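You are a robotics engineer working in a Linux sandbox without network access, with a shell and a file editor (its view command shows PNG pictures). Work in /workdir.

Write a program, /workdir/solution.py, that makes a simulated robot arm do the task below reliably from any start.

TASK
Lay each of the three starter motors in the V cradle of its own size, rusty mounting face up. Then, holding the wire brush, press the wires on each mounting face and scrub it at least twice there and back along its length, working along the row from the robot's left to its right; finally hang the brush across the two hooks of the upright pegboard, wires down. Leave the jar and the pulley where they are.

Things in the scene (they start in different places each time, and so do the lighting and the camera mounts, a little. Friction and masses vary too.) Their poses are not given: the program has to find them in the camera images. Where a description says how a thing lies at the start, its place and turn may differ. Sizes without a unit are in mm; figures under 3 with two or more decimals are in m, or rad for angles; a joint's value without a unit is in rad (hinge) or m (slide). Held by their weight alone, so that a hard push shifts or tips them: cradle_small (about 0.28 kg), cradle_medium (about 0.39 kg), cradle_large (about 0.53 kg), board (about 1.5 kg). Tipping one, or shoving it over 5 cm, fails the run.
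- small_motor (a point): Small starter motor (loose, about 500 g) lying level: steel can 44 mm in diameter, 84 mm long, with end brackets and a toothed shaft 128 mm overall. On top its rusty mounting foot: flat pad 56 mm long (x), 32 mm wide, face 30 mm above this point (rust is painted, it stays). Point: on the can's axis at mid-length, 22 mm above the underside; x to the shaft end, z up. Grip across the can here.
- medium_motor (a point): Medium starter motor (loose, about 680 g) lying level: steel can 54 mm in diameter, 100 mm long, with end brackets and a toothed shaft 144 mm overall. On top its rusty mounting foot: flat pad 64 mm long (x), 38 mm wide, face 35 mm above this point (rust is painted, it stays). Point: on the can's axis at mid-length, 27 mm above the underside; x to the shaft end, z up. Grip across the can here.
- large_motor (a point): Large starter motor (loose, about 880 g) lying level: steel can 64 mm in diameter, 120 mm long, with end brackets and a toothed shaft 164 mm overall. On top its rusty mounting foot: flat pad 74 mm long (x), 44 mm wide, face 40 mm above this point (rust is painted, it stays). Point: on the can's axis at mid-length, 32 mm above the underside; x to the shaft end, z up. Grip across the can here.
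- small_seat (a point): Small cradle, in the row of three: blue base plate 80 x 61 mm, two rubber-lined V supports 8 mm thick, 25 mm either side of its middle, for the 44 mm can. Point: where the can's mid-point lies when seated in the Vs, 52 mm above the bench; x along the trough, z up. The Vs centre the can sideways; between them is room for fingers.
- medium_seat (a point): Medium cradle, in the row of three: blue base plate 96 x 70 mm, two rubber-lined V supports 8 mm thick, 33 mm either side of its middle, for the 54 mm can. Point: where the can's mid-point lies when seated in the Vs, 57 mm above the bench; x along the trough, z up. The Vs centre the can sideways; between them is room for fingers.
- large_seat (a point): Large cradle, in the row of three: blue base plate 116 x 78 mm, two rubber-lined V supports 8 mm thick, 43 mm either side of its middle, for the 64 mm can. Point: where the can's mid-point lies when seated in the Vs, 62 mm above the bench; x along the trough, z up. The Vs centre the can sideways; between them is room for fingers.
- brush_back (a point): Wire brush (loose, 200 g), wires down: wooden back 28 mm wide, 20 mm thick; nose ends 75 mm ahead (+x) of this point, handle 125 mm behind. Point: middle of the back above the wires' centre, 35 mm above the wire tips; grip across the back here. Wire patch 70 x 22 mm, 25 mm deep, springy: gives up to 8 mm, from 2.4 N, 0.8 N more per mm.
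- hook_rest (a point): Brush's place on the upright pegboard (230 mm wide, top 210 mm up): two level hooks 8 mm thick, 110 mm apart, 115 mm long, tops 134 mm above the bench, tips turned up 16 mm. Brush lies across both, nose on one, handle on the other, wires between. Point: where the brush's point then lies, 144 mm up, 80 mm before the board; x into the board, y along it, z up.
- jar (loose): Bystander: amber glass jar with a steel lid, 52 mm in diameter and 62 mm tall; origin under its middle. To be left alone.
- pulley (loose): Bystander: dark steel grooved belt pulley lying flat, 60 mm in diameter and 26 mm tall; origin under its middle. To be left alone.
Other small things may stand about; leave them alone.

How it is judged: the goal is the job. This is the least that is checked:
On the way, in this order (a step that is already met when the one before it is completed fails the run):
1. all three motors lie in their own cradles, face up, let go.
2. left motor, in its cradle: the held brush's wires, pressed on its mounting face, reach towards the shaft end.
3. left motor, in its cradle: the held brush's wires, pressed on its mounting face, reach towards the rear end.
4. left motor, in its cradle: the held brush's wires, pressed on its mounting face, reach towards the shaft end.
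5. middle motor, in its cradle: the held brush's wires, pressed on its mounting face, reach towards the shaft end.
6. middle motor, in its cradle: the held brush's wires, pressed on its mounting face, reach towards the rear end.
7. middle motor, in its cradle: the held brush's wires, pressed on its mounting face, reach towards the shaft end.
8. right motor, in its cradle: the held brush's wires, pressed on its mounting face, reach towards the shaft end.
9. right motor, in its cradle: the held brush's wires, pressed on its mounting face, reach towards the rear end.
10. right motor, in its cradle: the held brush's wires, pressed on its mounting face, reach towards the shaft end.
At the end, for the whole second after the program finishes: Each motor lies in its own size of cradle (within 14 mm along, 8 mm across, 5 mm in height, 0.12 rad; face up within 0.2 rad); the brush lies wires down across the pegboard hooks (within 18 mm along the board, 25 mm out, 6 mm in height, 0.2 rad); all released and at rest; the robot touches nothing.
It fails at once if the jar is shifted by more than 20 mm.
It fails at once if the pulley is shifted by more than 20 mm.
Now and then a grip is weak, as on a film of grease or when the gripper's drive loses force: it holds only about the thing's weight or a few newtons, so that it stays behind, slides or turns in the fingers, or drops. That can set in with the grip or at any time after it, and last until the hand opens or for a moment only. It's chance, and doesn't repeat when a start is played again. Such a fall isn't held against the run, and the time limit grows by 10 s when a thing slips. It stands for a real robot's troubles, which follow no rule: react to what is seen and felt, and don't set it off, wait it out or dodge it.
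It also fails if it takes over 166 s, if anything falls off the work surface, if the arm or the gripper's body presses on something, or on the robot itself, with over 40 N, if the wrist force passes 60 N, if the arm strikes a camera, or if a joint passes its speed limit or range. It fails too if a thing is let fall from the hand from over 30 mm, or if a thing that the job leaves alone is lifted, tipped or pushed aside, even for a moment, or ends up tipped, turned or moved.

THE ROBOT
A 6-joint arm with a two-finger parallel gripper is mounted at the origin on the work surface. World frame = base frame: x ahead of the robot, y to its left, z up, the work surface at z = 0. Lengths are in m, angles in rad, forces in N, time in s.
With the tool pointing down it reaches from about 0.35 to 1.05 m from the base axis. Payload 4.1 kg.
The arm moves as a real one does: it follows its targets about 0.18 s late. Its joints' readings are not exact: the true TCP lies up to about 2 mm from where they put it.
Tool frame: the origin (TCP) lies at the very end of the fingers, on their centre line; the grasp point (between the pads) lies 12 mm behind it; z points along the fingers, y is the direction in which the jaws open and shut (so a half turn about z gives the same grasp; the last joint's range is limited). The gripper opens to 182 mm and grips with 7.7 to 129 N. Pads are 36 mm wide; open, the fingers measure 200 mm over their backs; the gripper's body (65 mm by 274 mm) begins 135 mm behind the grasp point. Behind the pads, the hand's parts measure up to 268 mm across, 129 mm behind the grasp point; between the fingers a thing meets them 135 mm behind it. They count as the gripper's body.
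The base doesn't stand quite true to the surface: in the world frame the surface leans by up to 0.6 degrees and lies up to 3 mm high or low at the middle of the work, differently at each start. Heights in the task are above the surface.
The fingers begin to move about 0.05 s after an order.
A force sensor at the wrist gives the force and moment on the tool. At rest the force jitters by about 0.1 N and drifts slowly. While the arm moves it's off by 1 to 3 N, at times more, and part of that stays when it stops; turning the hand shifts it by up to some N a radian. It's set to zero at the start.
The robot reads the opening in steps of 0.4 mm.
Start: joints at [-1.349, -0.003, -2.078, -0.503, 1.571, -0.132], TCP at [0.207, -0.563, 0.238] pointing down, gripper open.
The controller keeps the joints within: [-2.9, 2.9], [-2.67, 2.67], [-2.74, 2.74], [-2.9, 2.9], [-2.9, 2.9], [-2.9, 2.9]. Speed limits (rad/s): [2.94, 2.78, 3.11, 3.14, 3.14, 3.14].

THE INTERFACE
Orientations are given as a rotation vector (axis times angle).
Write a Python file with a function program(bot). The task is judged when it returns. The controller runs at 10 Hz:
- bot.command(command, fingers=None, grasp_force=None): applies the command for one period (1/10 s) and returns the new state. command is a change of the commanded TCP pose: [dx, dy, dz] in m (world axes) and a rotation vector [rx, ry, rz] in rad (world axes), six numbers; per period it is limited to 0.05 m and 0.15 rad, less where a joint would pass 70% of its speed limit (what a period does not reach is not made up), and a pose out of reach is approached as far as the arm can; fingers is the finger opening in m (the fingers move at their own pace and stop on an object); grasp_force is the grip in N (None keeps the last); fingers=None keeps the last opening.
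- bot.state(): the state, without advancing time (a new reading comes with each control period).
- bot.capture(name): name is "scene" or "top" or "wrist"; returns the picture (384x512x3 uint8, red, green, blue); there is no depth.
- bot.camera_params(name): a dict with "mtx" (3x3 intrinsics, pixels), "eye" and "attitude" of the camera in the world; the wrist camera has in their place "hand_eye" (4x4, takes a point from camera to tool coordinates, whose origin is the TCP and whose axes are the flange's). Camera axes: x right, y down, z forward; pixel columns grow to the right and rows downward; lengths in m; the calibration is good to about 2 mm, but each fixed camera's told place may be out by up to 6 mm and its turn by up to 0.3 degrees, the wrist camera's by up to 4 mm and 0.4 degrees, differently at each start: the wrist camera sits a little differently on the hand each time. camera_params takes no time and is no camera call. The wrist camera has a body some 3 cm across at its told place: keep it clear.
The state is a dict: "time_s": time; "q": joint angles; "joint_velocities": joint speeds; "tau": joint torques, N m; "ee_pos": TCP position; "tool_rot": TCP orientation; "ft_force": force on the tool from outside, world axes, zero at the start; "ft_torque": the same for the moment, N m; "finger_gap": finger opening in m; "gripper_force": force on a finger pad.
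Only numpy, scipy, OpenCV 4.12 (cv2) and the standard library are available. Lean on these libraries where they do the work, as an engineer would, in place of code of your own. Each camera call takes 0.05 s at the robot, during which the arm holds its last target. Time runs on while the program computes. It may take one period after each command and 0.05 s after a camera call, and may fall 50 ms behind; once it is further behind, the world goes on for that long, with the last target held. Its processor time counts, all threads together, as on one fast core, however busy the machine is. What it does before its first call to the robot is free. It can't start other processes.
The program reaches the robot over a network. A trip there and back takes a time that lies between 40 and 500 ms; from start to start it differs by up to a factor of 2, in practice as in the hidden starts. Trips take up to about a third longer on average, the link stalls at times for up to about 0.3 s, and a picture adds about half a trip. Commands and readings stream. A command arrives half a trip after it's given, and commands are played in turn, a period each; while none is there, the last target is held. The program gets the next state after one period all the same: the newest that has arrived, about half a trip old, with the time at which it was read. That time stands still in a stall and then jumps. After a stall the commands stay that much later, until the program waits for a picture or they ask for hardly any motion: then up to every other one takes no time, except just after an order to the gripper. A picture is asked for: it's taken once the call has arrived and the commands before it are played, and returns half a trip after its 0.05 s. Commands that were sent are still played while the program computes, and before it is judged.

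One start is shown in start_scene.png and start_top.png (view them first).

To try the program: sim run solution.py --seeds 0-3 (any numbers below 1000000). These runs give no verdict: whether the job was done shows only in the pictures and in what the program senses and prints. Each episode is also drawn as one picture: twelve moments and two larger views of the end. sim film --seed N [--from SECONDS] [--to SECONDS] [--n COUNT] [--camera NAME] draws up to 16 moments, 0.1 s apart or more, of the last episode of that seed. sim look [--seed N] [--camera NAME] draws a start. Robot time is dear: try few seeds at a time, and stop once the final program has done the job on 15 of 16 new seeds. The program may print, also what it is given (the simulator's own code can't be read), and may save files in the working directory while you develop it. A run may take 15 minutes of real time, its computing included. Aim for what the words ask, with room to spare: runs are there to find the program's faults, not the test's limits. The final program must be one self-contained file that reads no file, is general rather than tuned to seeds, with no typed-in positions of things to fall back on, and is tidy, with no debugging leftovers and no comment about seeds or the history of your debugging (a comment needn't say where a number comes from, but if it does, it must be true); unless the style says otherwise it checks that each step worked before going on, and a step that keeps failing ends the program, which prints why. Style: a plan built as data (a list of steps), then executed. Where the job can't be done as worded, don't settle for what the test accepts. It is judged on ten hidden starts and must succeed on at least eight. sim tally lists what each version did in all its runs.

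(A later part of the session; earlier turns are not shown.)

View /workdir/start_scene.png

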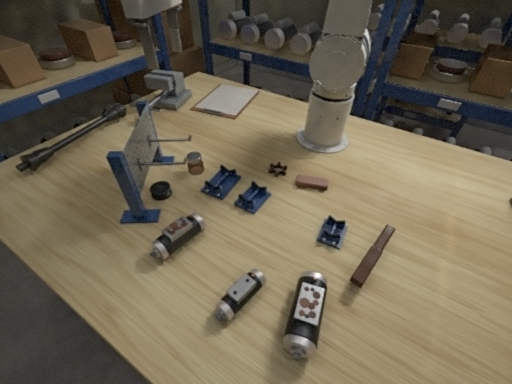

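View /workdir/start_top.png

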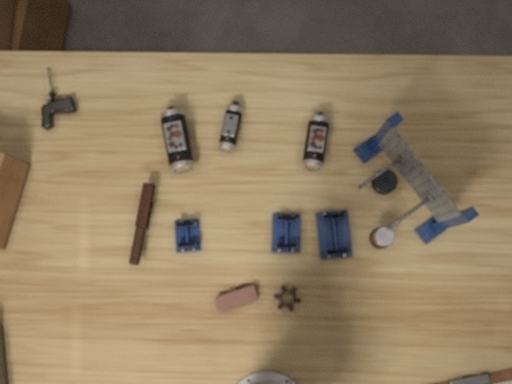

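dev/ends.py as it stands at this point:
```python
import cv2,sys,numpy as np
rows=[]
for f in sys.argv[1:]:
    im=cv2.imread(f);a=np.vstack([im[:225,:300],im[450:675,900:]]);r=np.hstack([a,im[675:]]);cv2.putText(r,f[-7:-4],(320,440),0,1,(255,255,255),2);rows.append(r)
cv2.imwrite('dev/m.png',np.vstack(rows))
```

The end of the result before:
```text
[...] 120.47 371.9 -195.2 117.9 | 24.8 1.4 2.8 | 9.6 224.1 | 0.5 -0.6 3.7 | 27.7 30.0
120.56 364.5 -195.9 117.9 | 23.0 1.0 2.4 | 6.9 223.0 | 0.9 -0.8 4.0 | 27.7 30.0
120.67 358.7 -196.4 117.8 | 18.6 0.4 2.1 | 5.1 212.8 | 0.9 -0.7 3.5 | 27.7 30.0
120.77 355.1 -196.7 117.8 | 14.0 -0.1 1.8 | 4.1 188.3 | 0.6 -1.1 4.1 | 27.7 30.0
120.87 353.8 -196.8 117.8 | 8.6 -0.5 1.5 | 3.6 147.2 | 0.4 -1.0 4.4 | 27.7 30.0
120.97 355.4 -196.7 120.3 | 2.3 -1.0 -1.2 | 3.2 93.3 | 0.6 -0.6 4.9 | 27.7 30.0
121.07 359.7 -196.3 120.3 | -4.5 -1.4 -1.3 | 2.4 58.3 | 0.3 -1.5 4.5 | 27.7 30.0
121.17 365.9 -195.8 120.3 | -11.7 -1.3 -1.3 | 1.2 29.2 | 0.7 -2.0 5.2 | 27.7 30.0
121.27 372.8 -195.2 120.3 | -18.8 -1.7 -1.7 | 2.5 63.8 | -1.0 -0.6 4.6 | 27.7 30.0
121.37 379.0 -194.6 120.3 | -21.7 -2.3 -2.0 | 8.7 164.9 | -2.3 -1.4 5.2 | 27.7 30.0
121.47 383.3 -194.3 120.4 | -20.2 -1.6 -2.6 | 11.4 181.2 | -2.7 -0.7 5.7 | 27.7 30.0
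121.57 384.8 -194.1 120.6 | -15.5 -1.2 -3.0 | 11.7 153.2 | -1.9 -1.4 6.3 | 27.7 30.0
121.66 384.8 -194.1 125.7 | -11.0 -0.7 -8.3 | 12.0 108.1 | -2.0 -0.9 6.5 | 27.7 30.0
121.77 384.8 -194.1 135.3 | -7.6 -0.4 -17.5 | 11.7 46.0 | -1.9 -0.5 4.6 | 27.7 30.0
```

```bash
cd /workdir && md5sum solution.py && sim run solution.py --seeds 404-407 2>&1 | grep -v ': done$' | tee -a dev/final2.txt; python3 dev/ends.py pics/film_*_40[4-7].png
```

View /workdir/dev/m.png

```text
f2e0f0a954383c48f0588c4805d47c87  solution.py
seed 404: ran (121.4 s, 2.16 s of it while the program computed)
  peaks (forces smoothed over 0.04 s; joint_speed as a share of its limit): {'wrist_N': 17.34, 'joint_speed': 0.46}
  printed:
    The job is done.
seed 405: ran (119.68 s, 2.33 s of it while the program computed)
  peaks (forces smoothed over 0.04 s; joint_speed as a share of its limit): {'wrist_N': 20.28, 'joint_speed': 0.46}
  printed:
    The job is done.
seed 406: ran (114.46 s, 3.32 s of it while the program computed)
  peaks (forces smoothed over 0.04 s; joint_speed as a share of its limit): {'wrist_N': 21.47, 'joint_speed': 0.47}
  printed:
    The job is done.
seed 407: ran (120.17 s, 2.14 s of it while the program computed)
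  peaks (forces smoothed over 0.04 s; joint_speed as a share of its limit): {'wrist_N': 19.21, 'joint_speed': 0.48}
  printed:
    The job is done.
seed 404 drawn, picture: /workdir/pics/film_54_404.png
seed 405 drawn, picture: /workdir/pics/film_54_405.png
seed 406 drawn, picture: /workdir/pics/film_54_406.png
seed 407 drawn, picture: /workdir/pics/film_54_407.png
4 run
```

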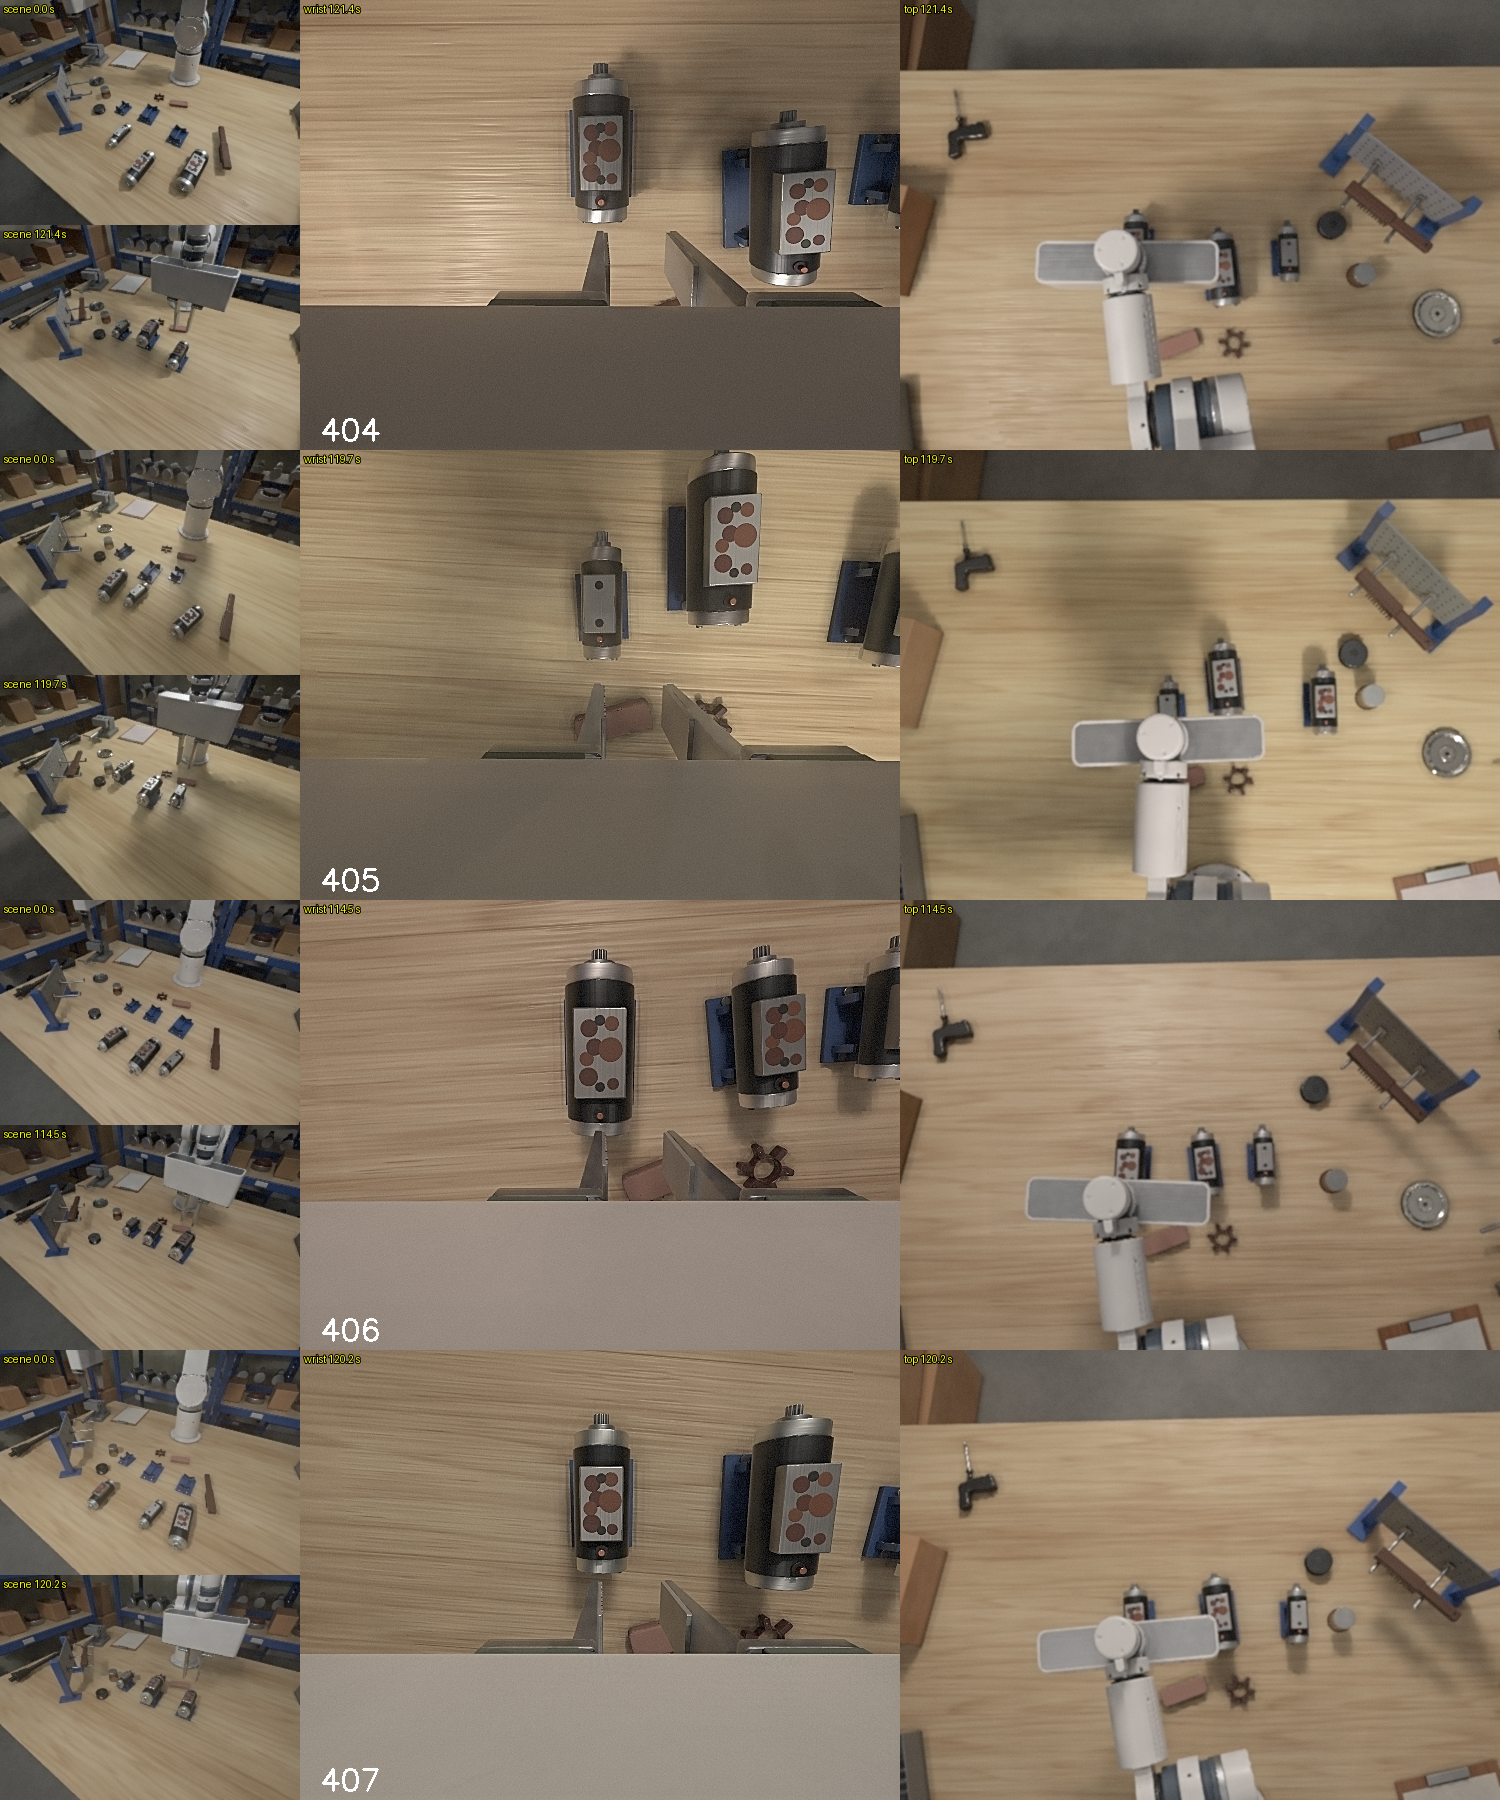

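```bash
cd /workdir && sim run solution.py --seeds 408-411 2>&1 | grep -v ': done$' | tee -a dev/final2.txt; python3 dev/ends.py pics/film_*_40[89].png pics/film_*_41[01].png
```

View /workdir/dev/m.png

```text
seed 408: ran (129.93 s, 3.07 s of it while the program computed)
  peaks (forces smoothed over 0.04 s; joint_speed as a share of its limit): {'wrist_N': 18.59, 'joint_speed': 0.48}
  printed:
    seat the medium motor: try 1 failed: the medium motor slipped out of the hand
    The job is done.
seed 409: ran (124.76 s, 3.17 s of it while the program computed)
  peaks (forces smoothed over 0.04 s; joint_speed as a share of its limit): {'wrist_N': 25.18, 'joint_speed': 0.45}
  printed:
    The job is done.
seed 410: ran (117.0 s, 2.39 s of it while the program computed)
  peaks (forces smoothed over 0.04 s; joint_speed as a share of its limit): {'wrist_N': 18.38, 'joint_speed': 0.48}
  printed:
    The job is done.
seed 411: ran (118.07 s, 2.55 s of it while the program computed)
  peaks (forces smoothed over 0.04 s; joint_speed as a share of its limit): {'wrist_N': 17.53, 'joint_speed': 0.47}
  printed:
    The job is done.
seed 408 drawn, picture: /workdir/pics/film_58_408.png
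seed 409 drawn, picture: /workdir/pics/film_58_409.png
seed 410 drawn, picture: /workdir/pics/film_58_410.png
seed 411 drawn, picture: /workdir/pics/film_58_411.png
4 run
```

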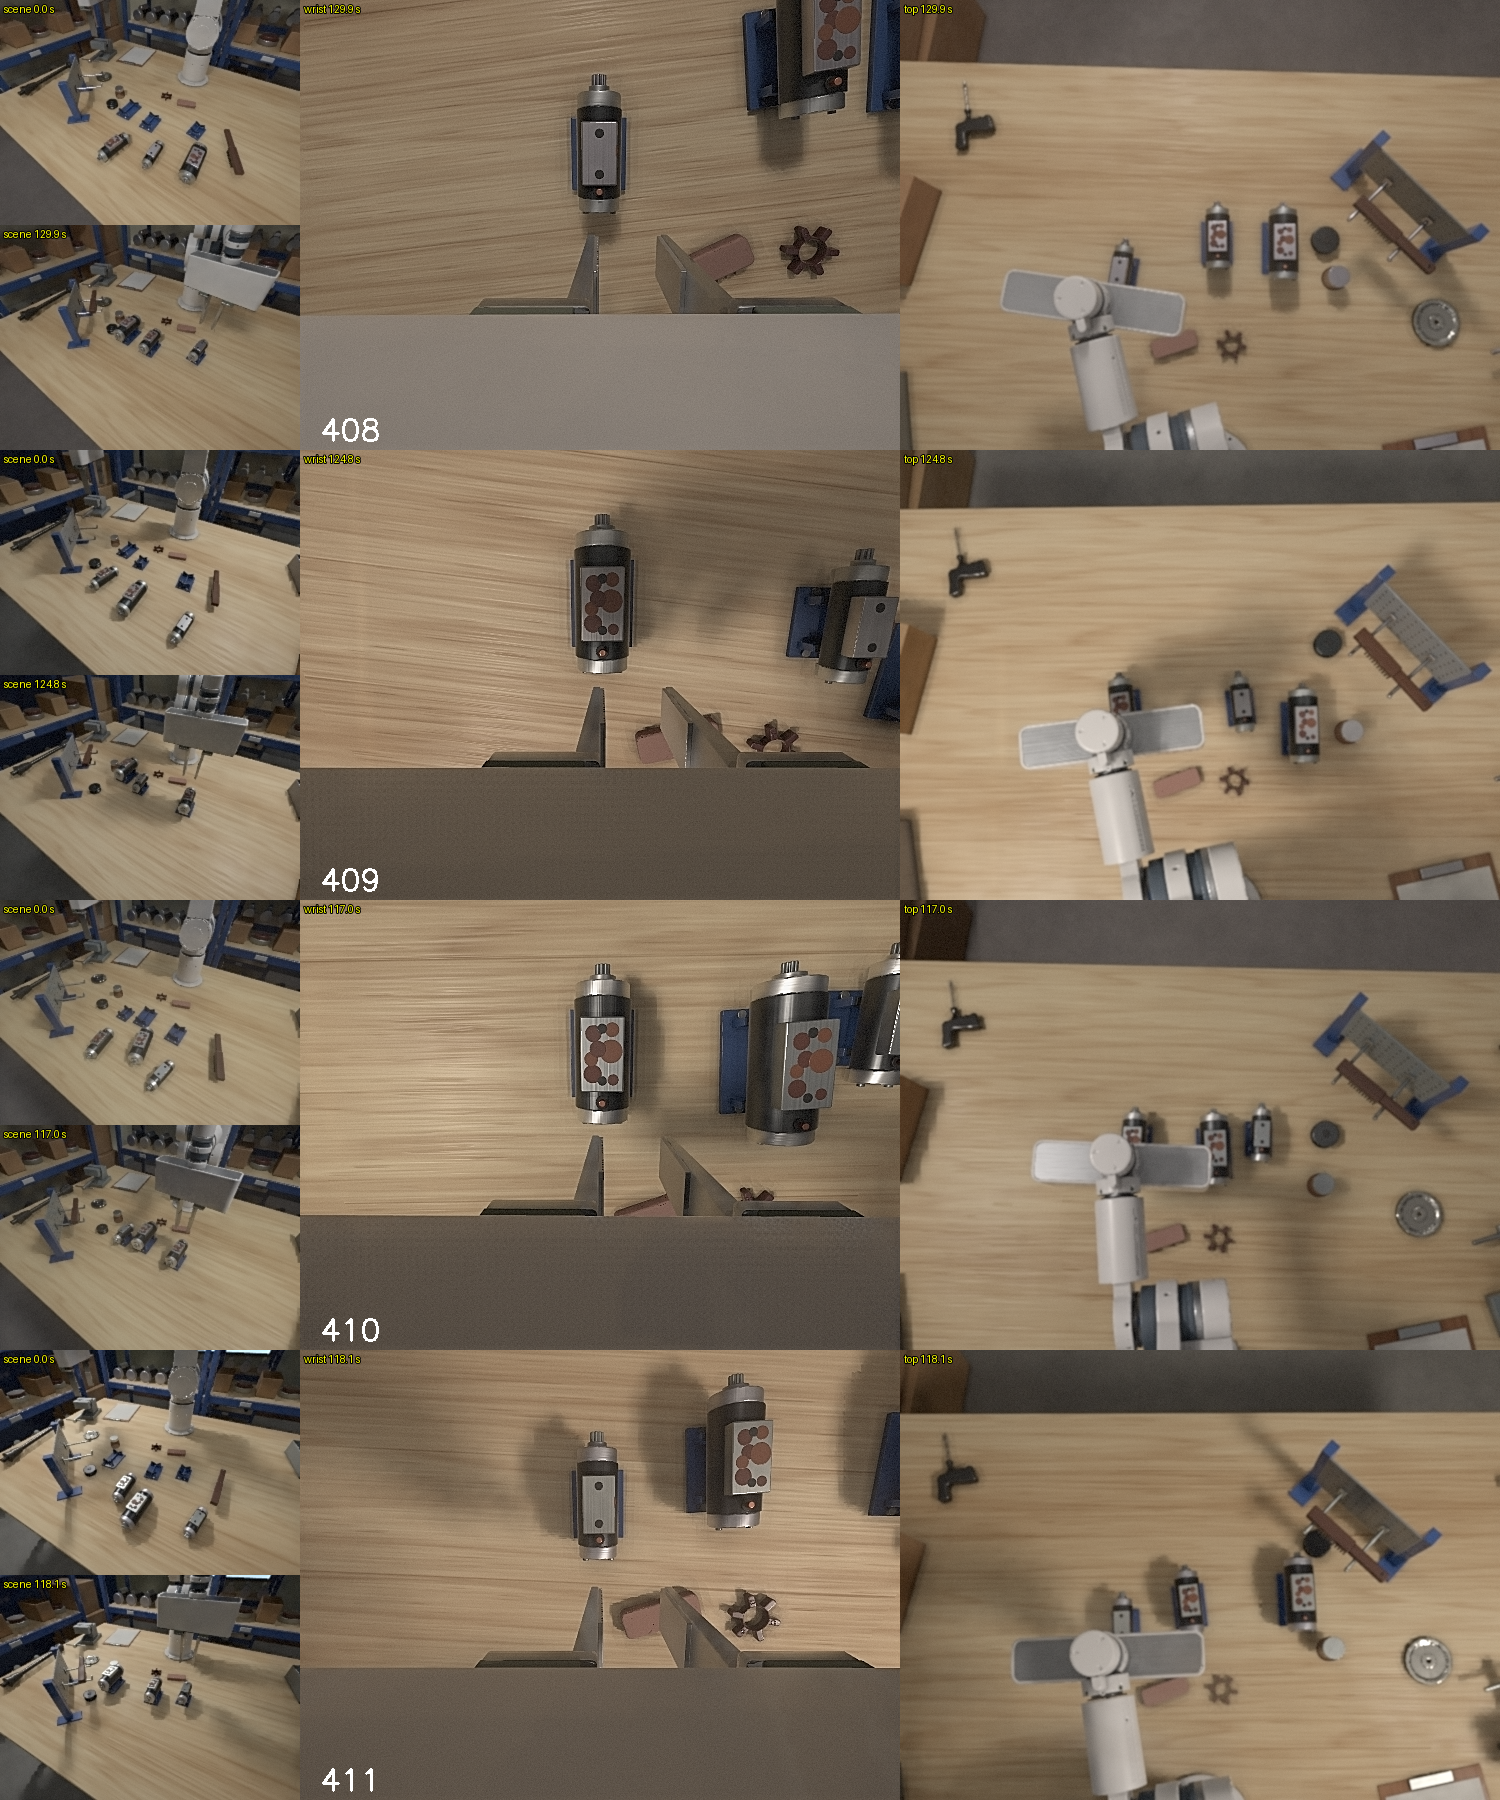

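```bash
cd /workdir && sim run solution.py --seeds 412-415 2>&1 | grep -v ': done$' | tee -a dev/final2.txt; python3 dev/ends.py pics/film_*_41[2-5].png
for s in 400 $(seq 402 415); do cp $(sim film --seed $s --n 2 --camera top | awk '{print $2}') dev/top_$s.png; done
python3 - <<'E'
import cv2,numpy as np
T=[]
for s in range(400,416):
    im=cv2.imread(f'dev/top_{s}.png',0).astype(float);a,b=im[:,:600],im[:,600:];b*=np.median(a)/np.median(b)
    t=np.uint8(np.clip(np.dstack([b,b,a]),0,255))[50:380,230:].copy();cv2.putText(t,str(s),(5,20),0,.6,(255,255,255),2);T.append(t)
cv2.imwrite('dev/d.png',np.vstack([np.hstack(T[i:i+4]) for i in range(0,16,4)]))
E
```

View /workdir/dev/m.png

View /workdir/dev/d.png

View /workdir/pics/film_58_408.png

```text
seed 412: ran (117.79 s, 2.52 s of it while the program computed)
  peaks (forces smoothed over 0.04 s; joint_speed as a share of its limit): {'wrist_N': 20.58, 'joint_speed': 0.46}
  printed:
    The job is done.
seed 413: ran (122.81 s, 2.18 s of it while the program computed)
  peaks (forces smoothed over 0.04 s; joint_speed as a share of its limit): {'wrist_N': 30.1, 'joint_speed': 0.45}
  printed:
    seat the large motor: try 1 failed: the large motor did not come up with the hand
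    The job is done.
seed 414: ran (121.77 s, 2.09 s of it while the program computed)
  peaks (forces smoothed over 0.04 s; joint_speed as a share of its limit): {'wrist_N': 18.08, 'joint_speed': 0.46}
  printed:
    The job is done.
seed 415: ran (122.38 s, 2.61 s of it while the program computed)
  peaks (forces smoothed over 0.04 s; joint_speed as a share of its limit): {'wrist_N': 18.64, 'joint_speed': 0.45}
  printed:
    The job is done.
seed 412 drawn, picture: /workdir/pics/film_62_412.png
seed 413 drawn, picture: /workdir/pics/film_62_413.png
seed 414 drawn, picture: /workdir/pics/film_62_414.png
seed 415 drawn, picture: /workdir/pics/film_62_415.png
4 run
```

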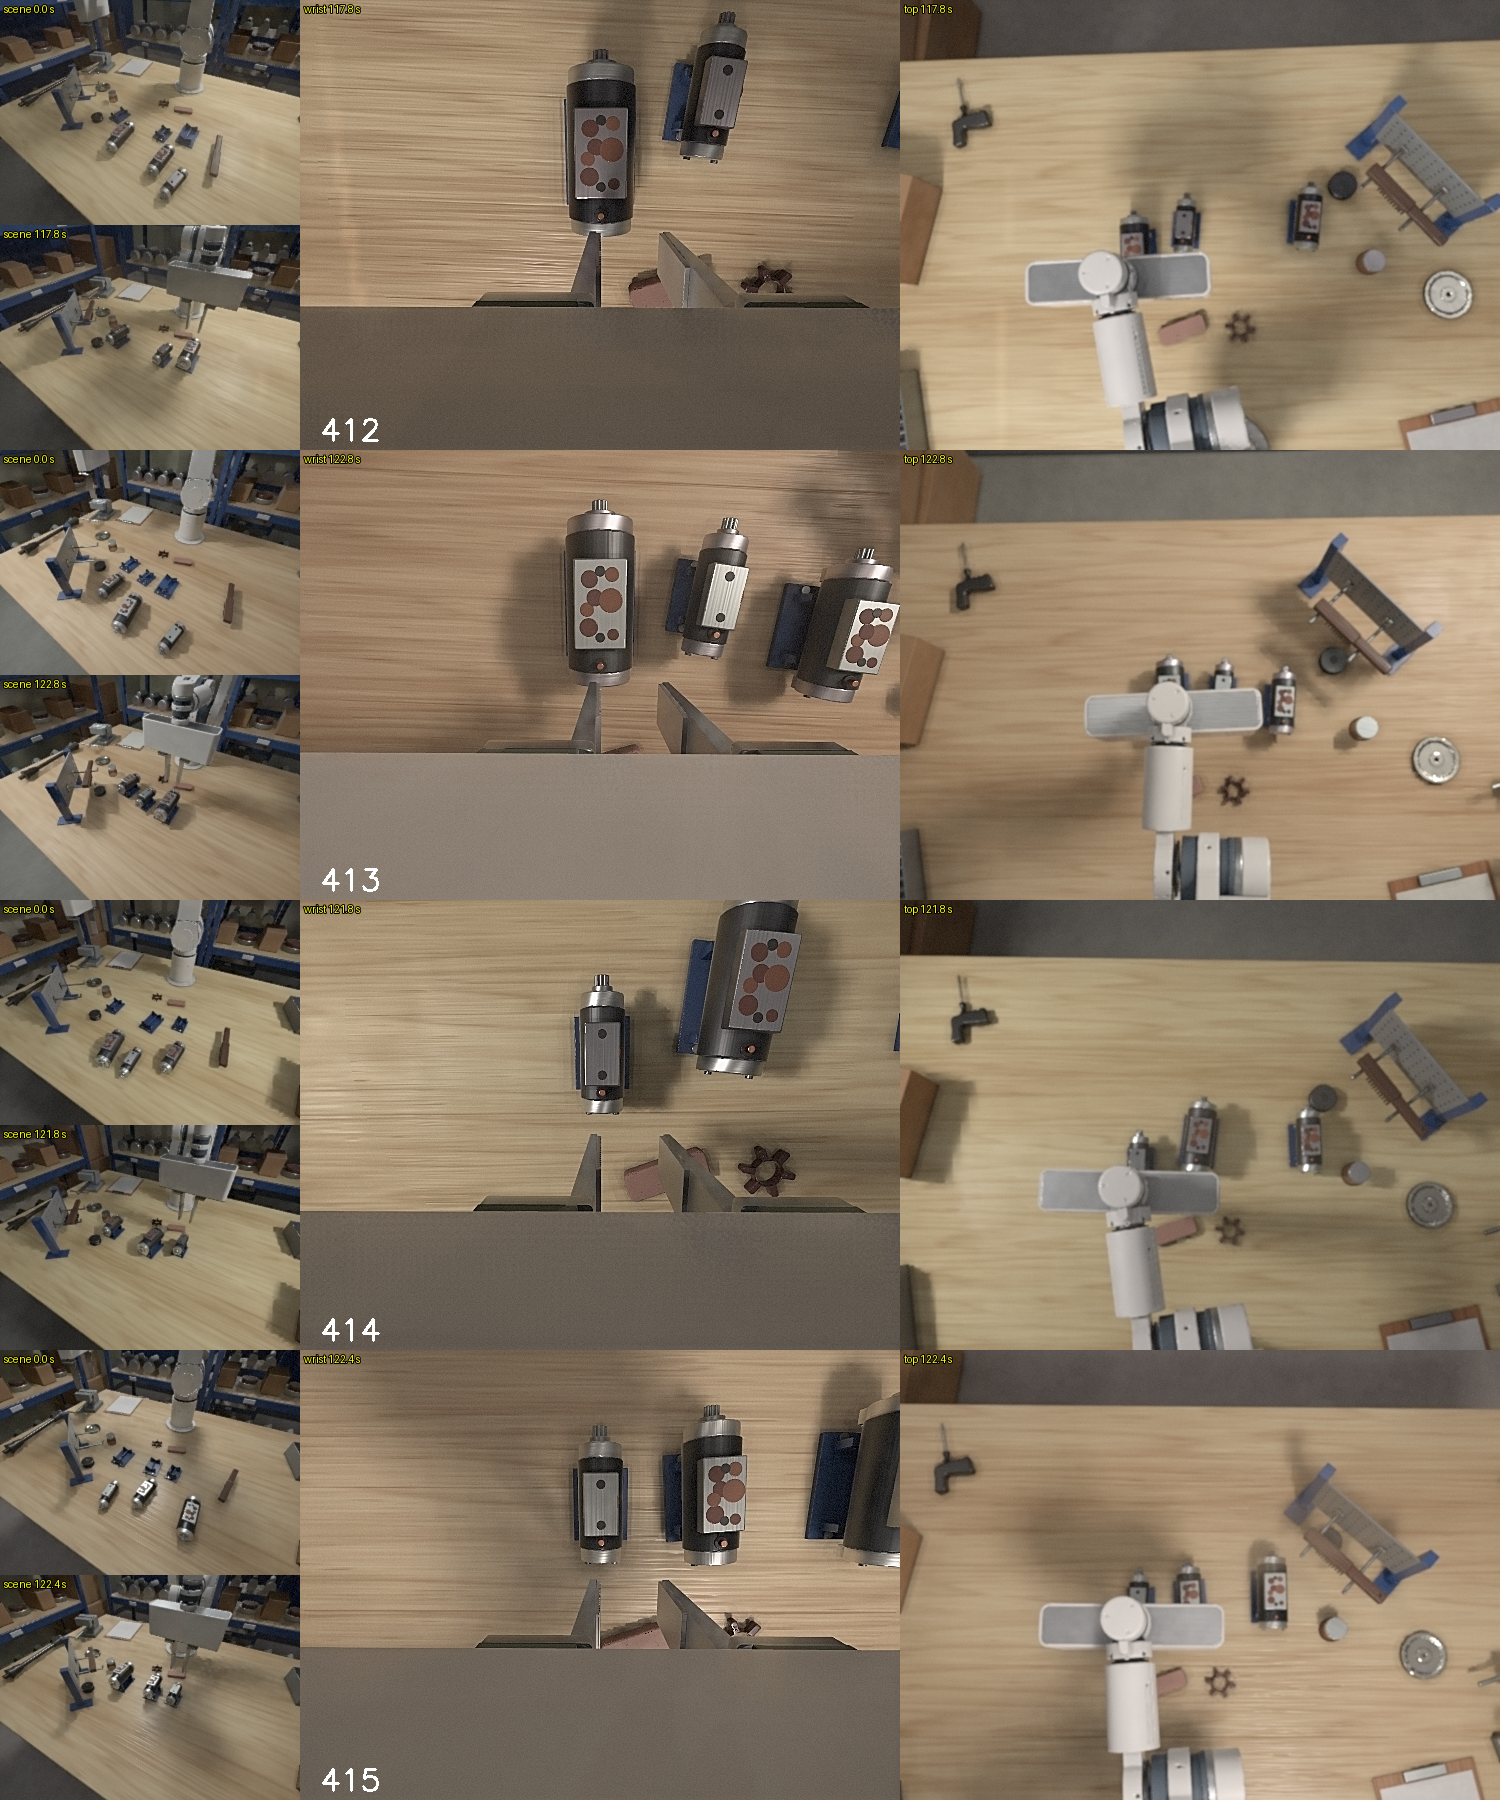

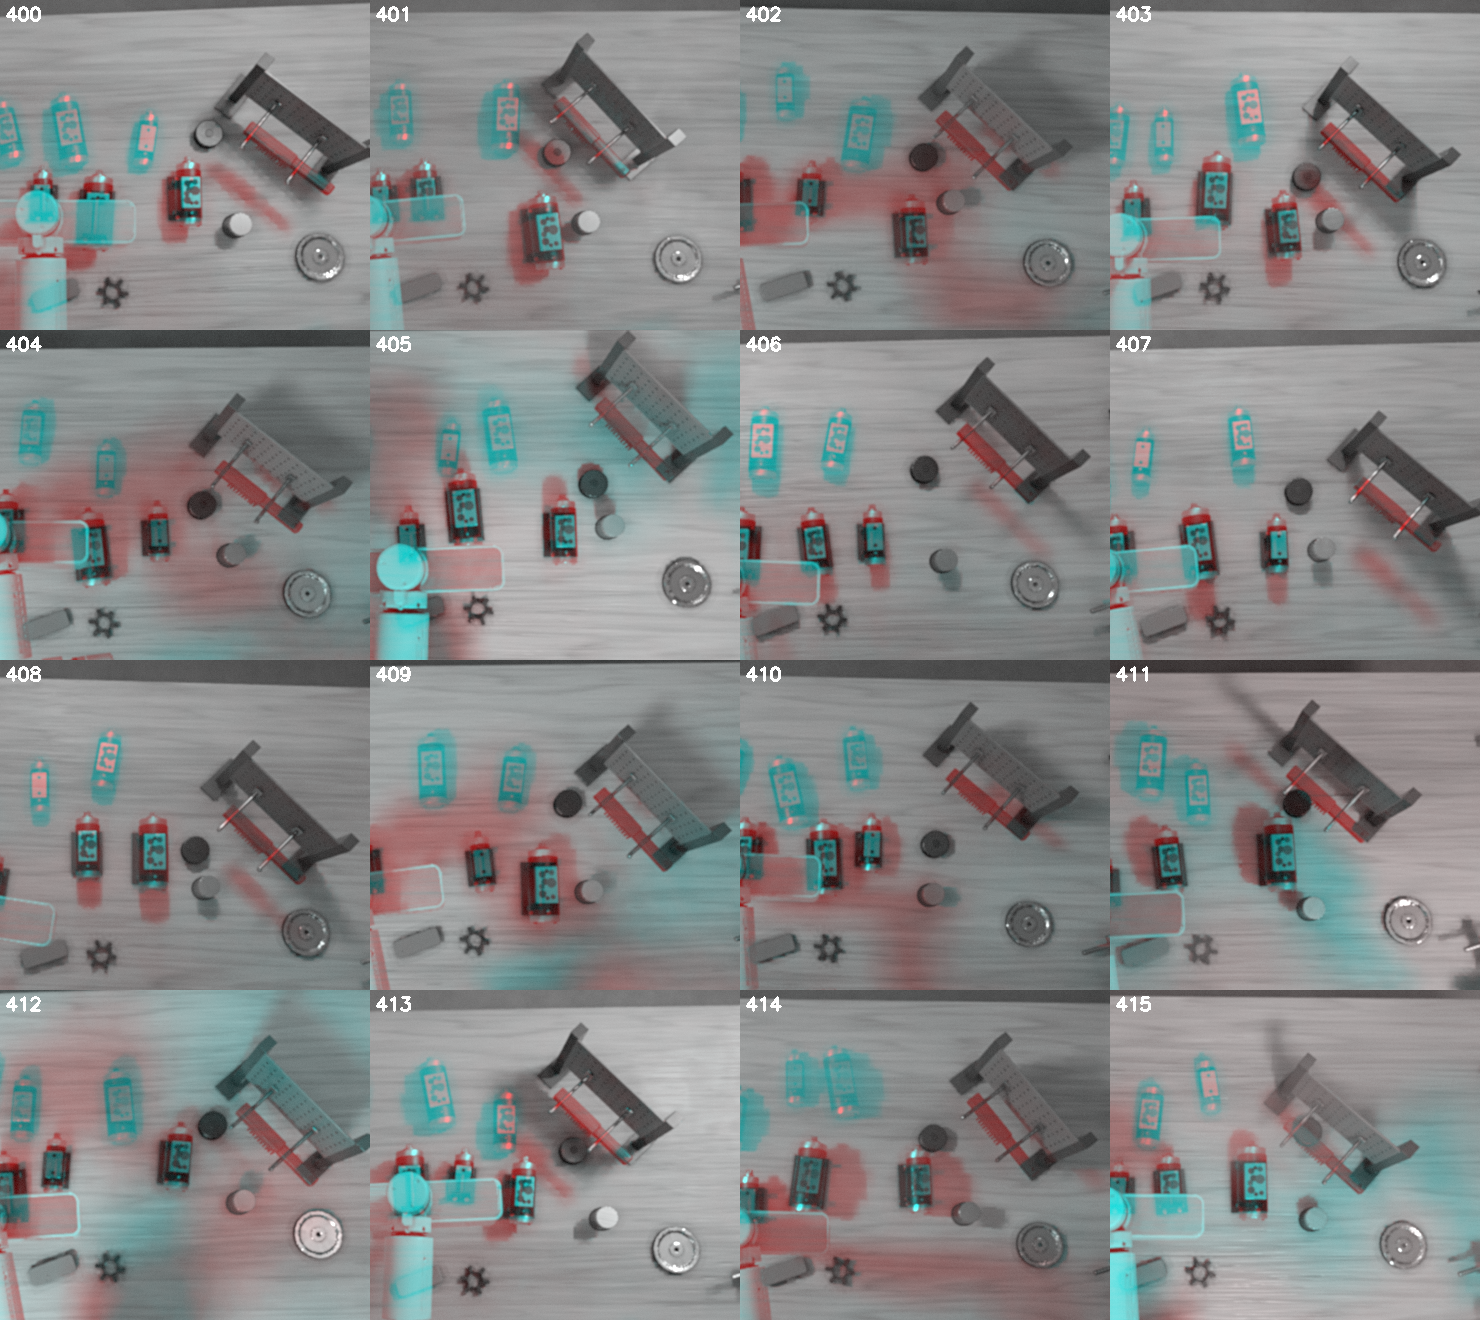

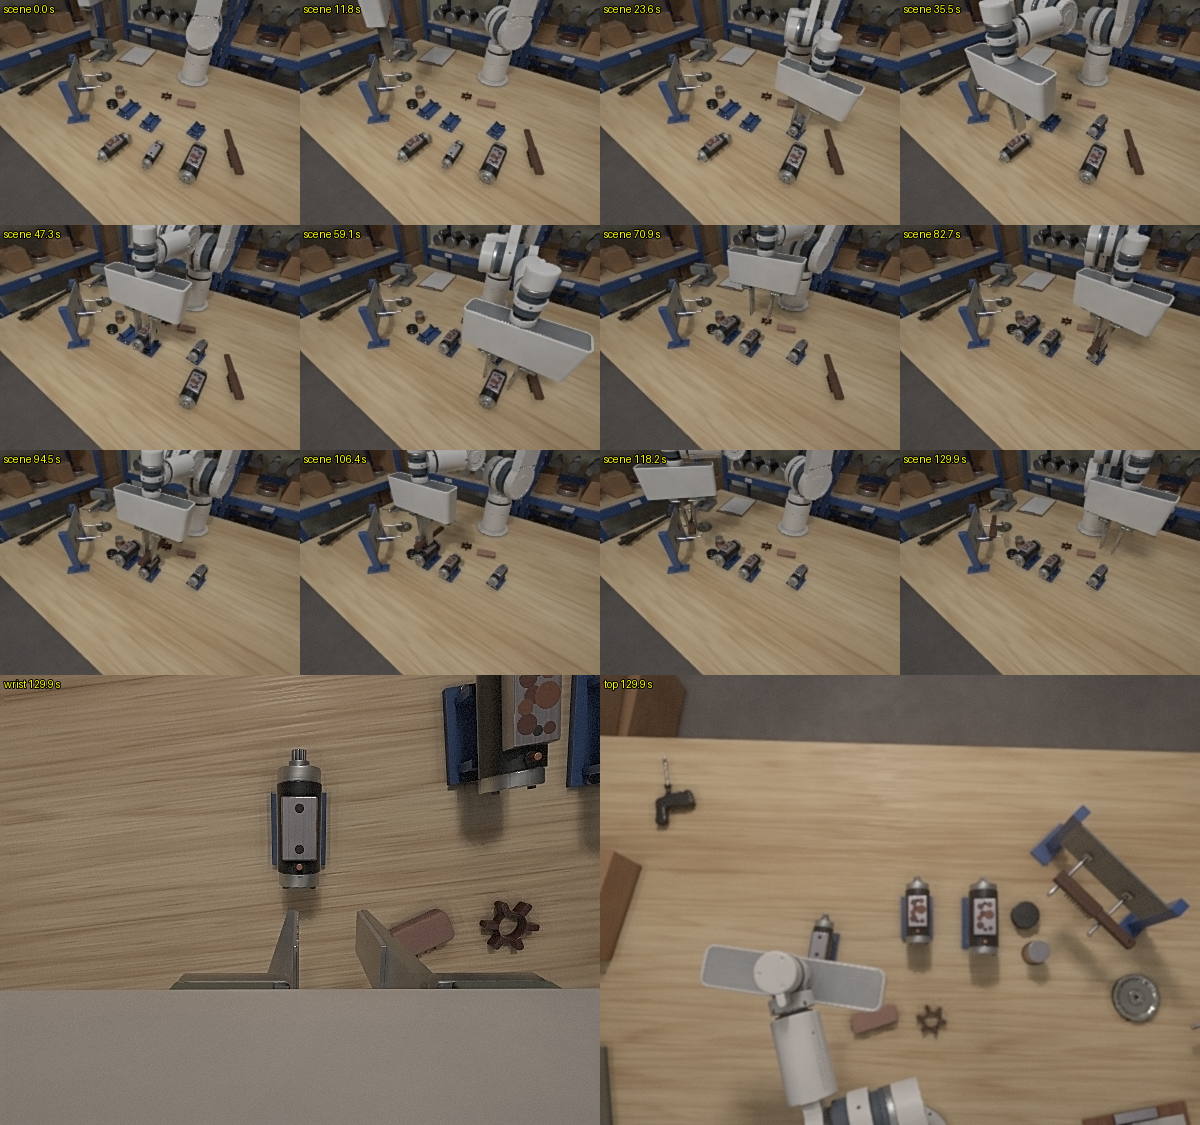

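```bash
cd /workdir && md5sum solution.py; sim tally; grep -nEi 'seed|debug|pickle|imwrite|[^.]open\(' solution.py; wc -l solution.py
```

```text
f2e0f0a954383c48f0588c4805d47c87  solution.py
versions 1-6: 11 runs
version 7, dev/logged.py: 3 runs, on seeds 2-4; peak wrist force 20 N, highest fall 81 mm, largest shift of a thing to be left alone 0 mm
version 8, dev/logged.py: 3 runs, on seeds 2-4; peak wrist force 79 N, highest fall 95 mm, largest shift of a thing to be left alone 0 mm
version 9, dev/logged.py: 3 runs, on seeds 4-6; peak wrist force 45 N, highest fall 68 mm, largest shift of a thing to be left alone 0 mm
version 10, dev/logged.py: 3 runs, on seeds 4-6; peak wrist force 71 N, highest fall 68 mm, largest shift of a thing to be left alone 0 mm
version 11, solution.py: 8 runs, on seeds 200-207; peak wrist force 26 N, highest fall 0 mm, largest shift of a thing to be left alone 0 mm
version 12, dev/logged.py: 2 runs, on seeds 200,205; peak wrist force 21 N, highest fall 0 mm, largest shift of a thing to be left alone 0 mm
version 13, dev/logged.py: 1 runs, on seeds 3; peak wrist force 16 N, highest fall 0 mm, largest shift of a thing to be left alone 0 mm
version 14, solution.py: 8 runs, on seeds 300-307; peak wrist force 27 N, highest fall 0 mm, largest shift of a thing to be left alone 0 mm
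version 15, dev/logged.py: 1 runs, on seeds 305; peak wrist force 18 N, highest fall 0 mm, largest shift of a thing to be left alone 0 mm
version 16, solution.py as it stands: 17 runs, on seeds 305,400-415; peak wrist force 30 N, highest fall 57 mm, largest shift of a thing to be left alone 0 mm
version 17, dev/logged.py: 1 runs, on seeds 305; peak wrist force 16 N, highest fall 0 mm, largest shift of a thing to be left alone 0 mm
version 18, dev/logged.py: 1 runs, on seeds 401; peak wrist force 20 N, highest fall 0 mm, largest shift of a thing to be left alone 0 mm
707:    def open(self, opening, wait=False):
1296 solution.py
```

```bash
cd /workdir && cp $(sim film --seed 408 --from 33.9 --to 35.4 --n 16 --camera scene | awk '{print $2}') dev/m.png
```

View /workdir/dev/m.png

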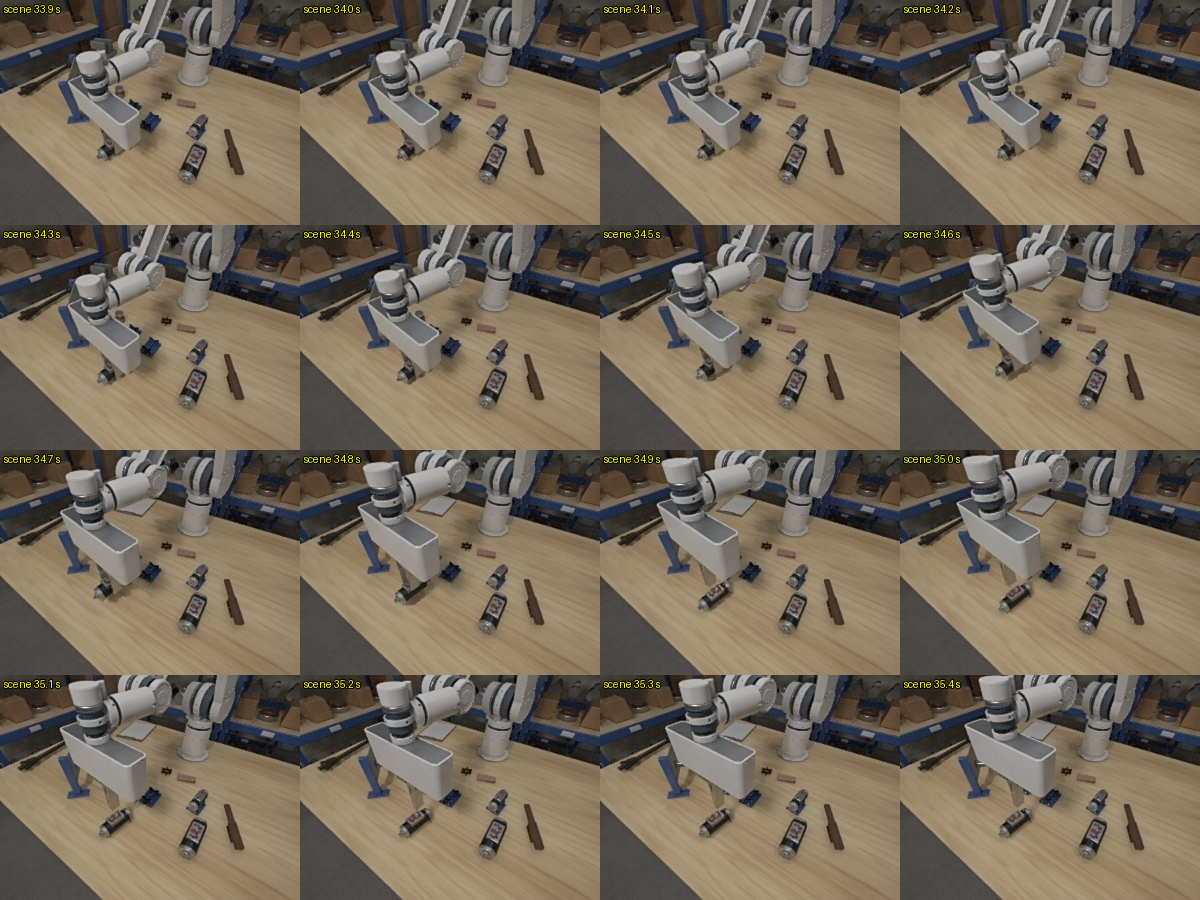

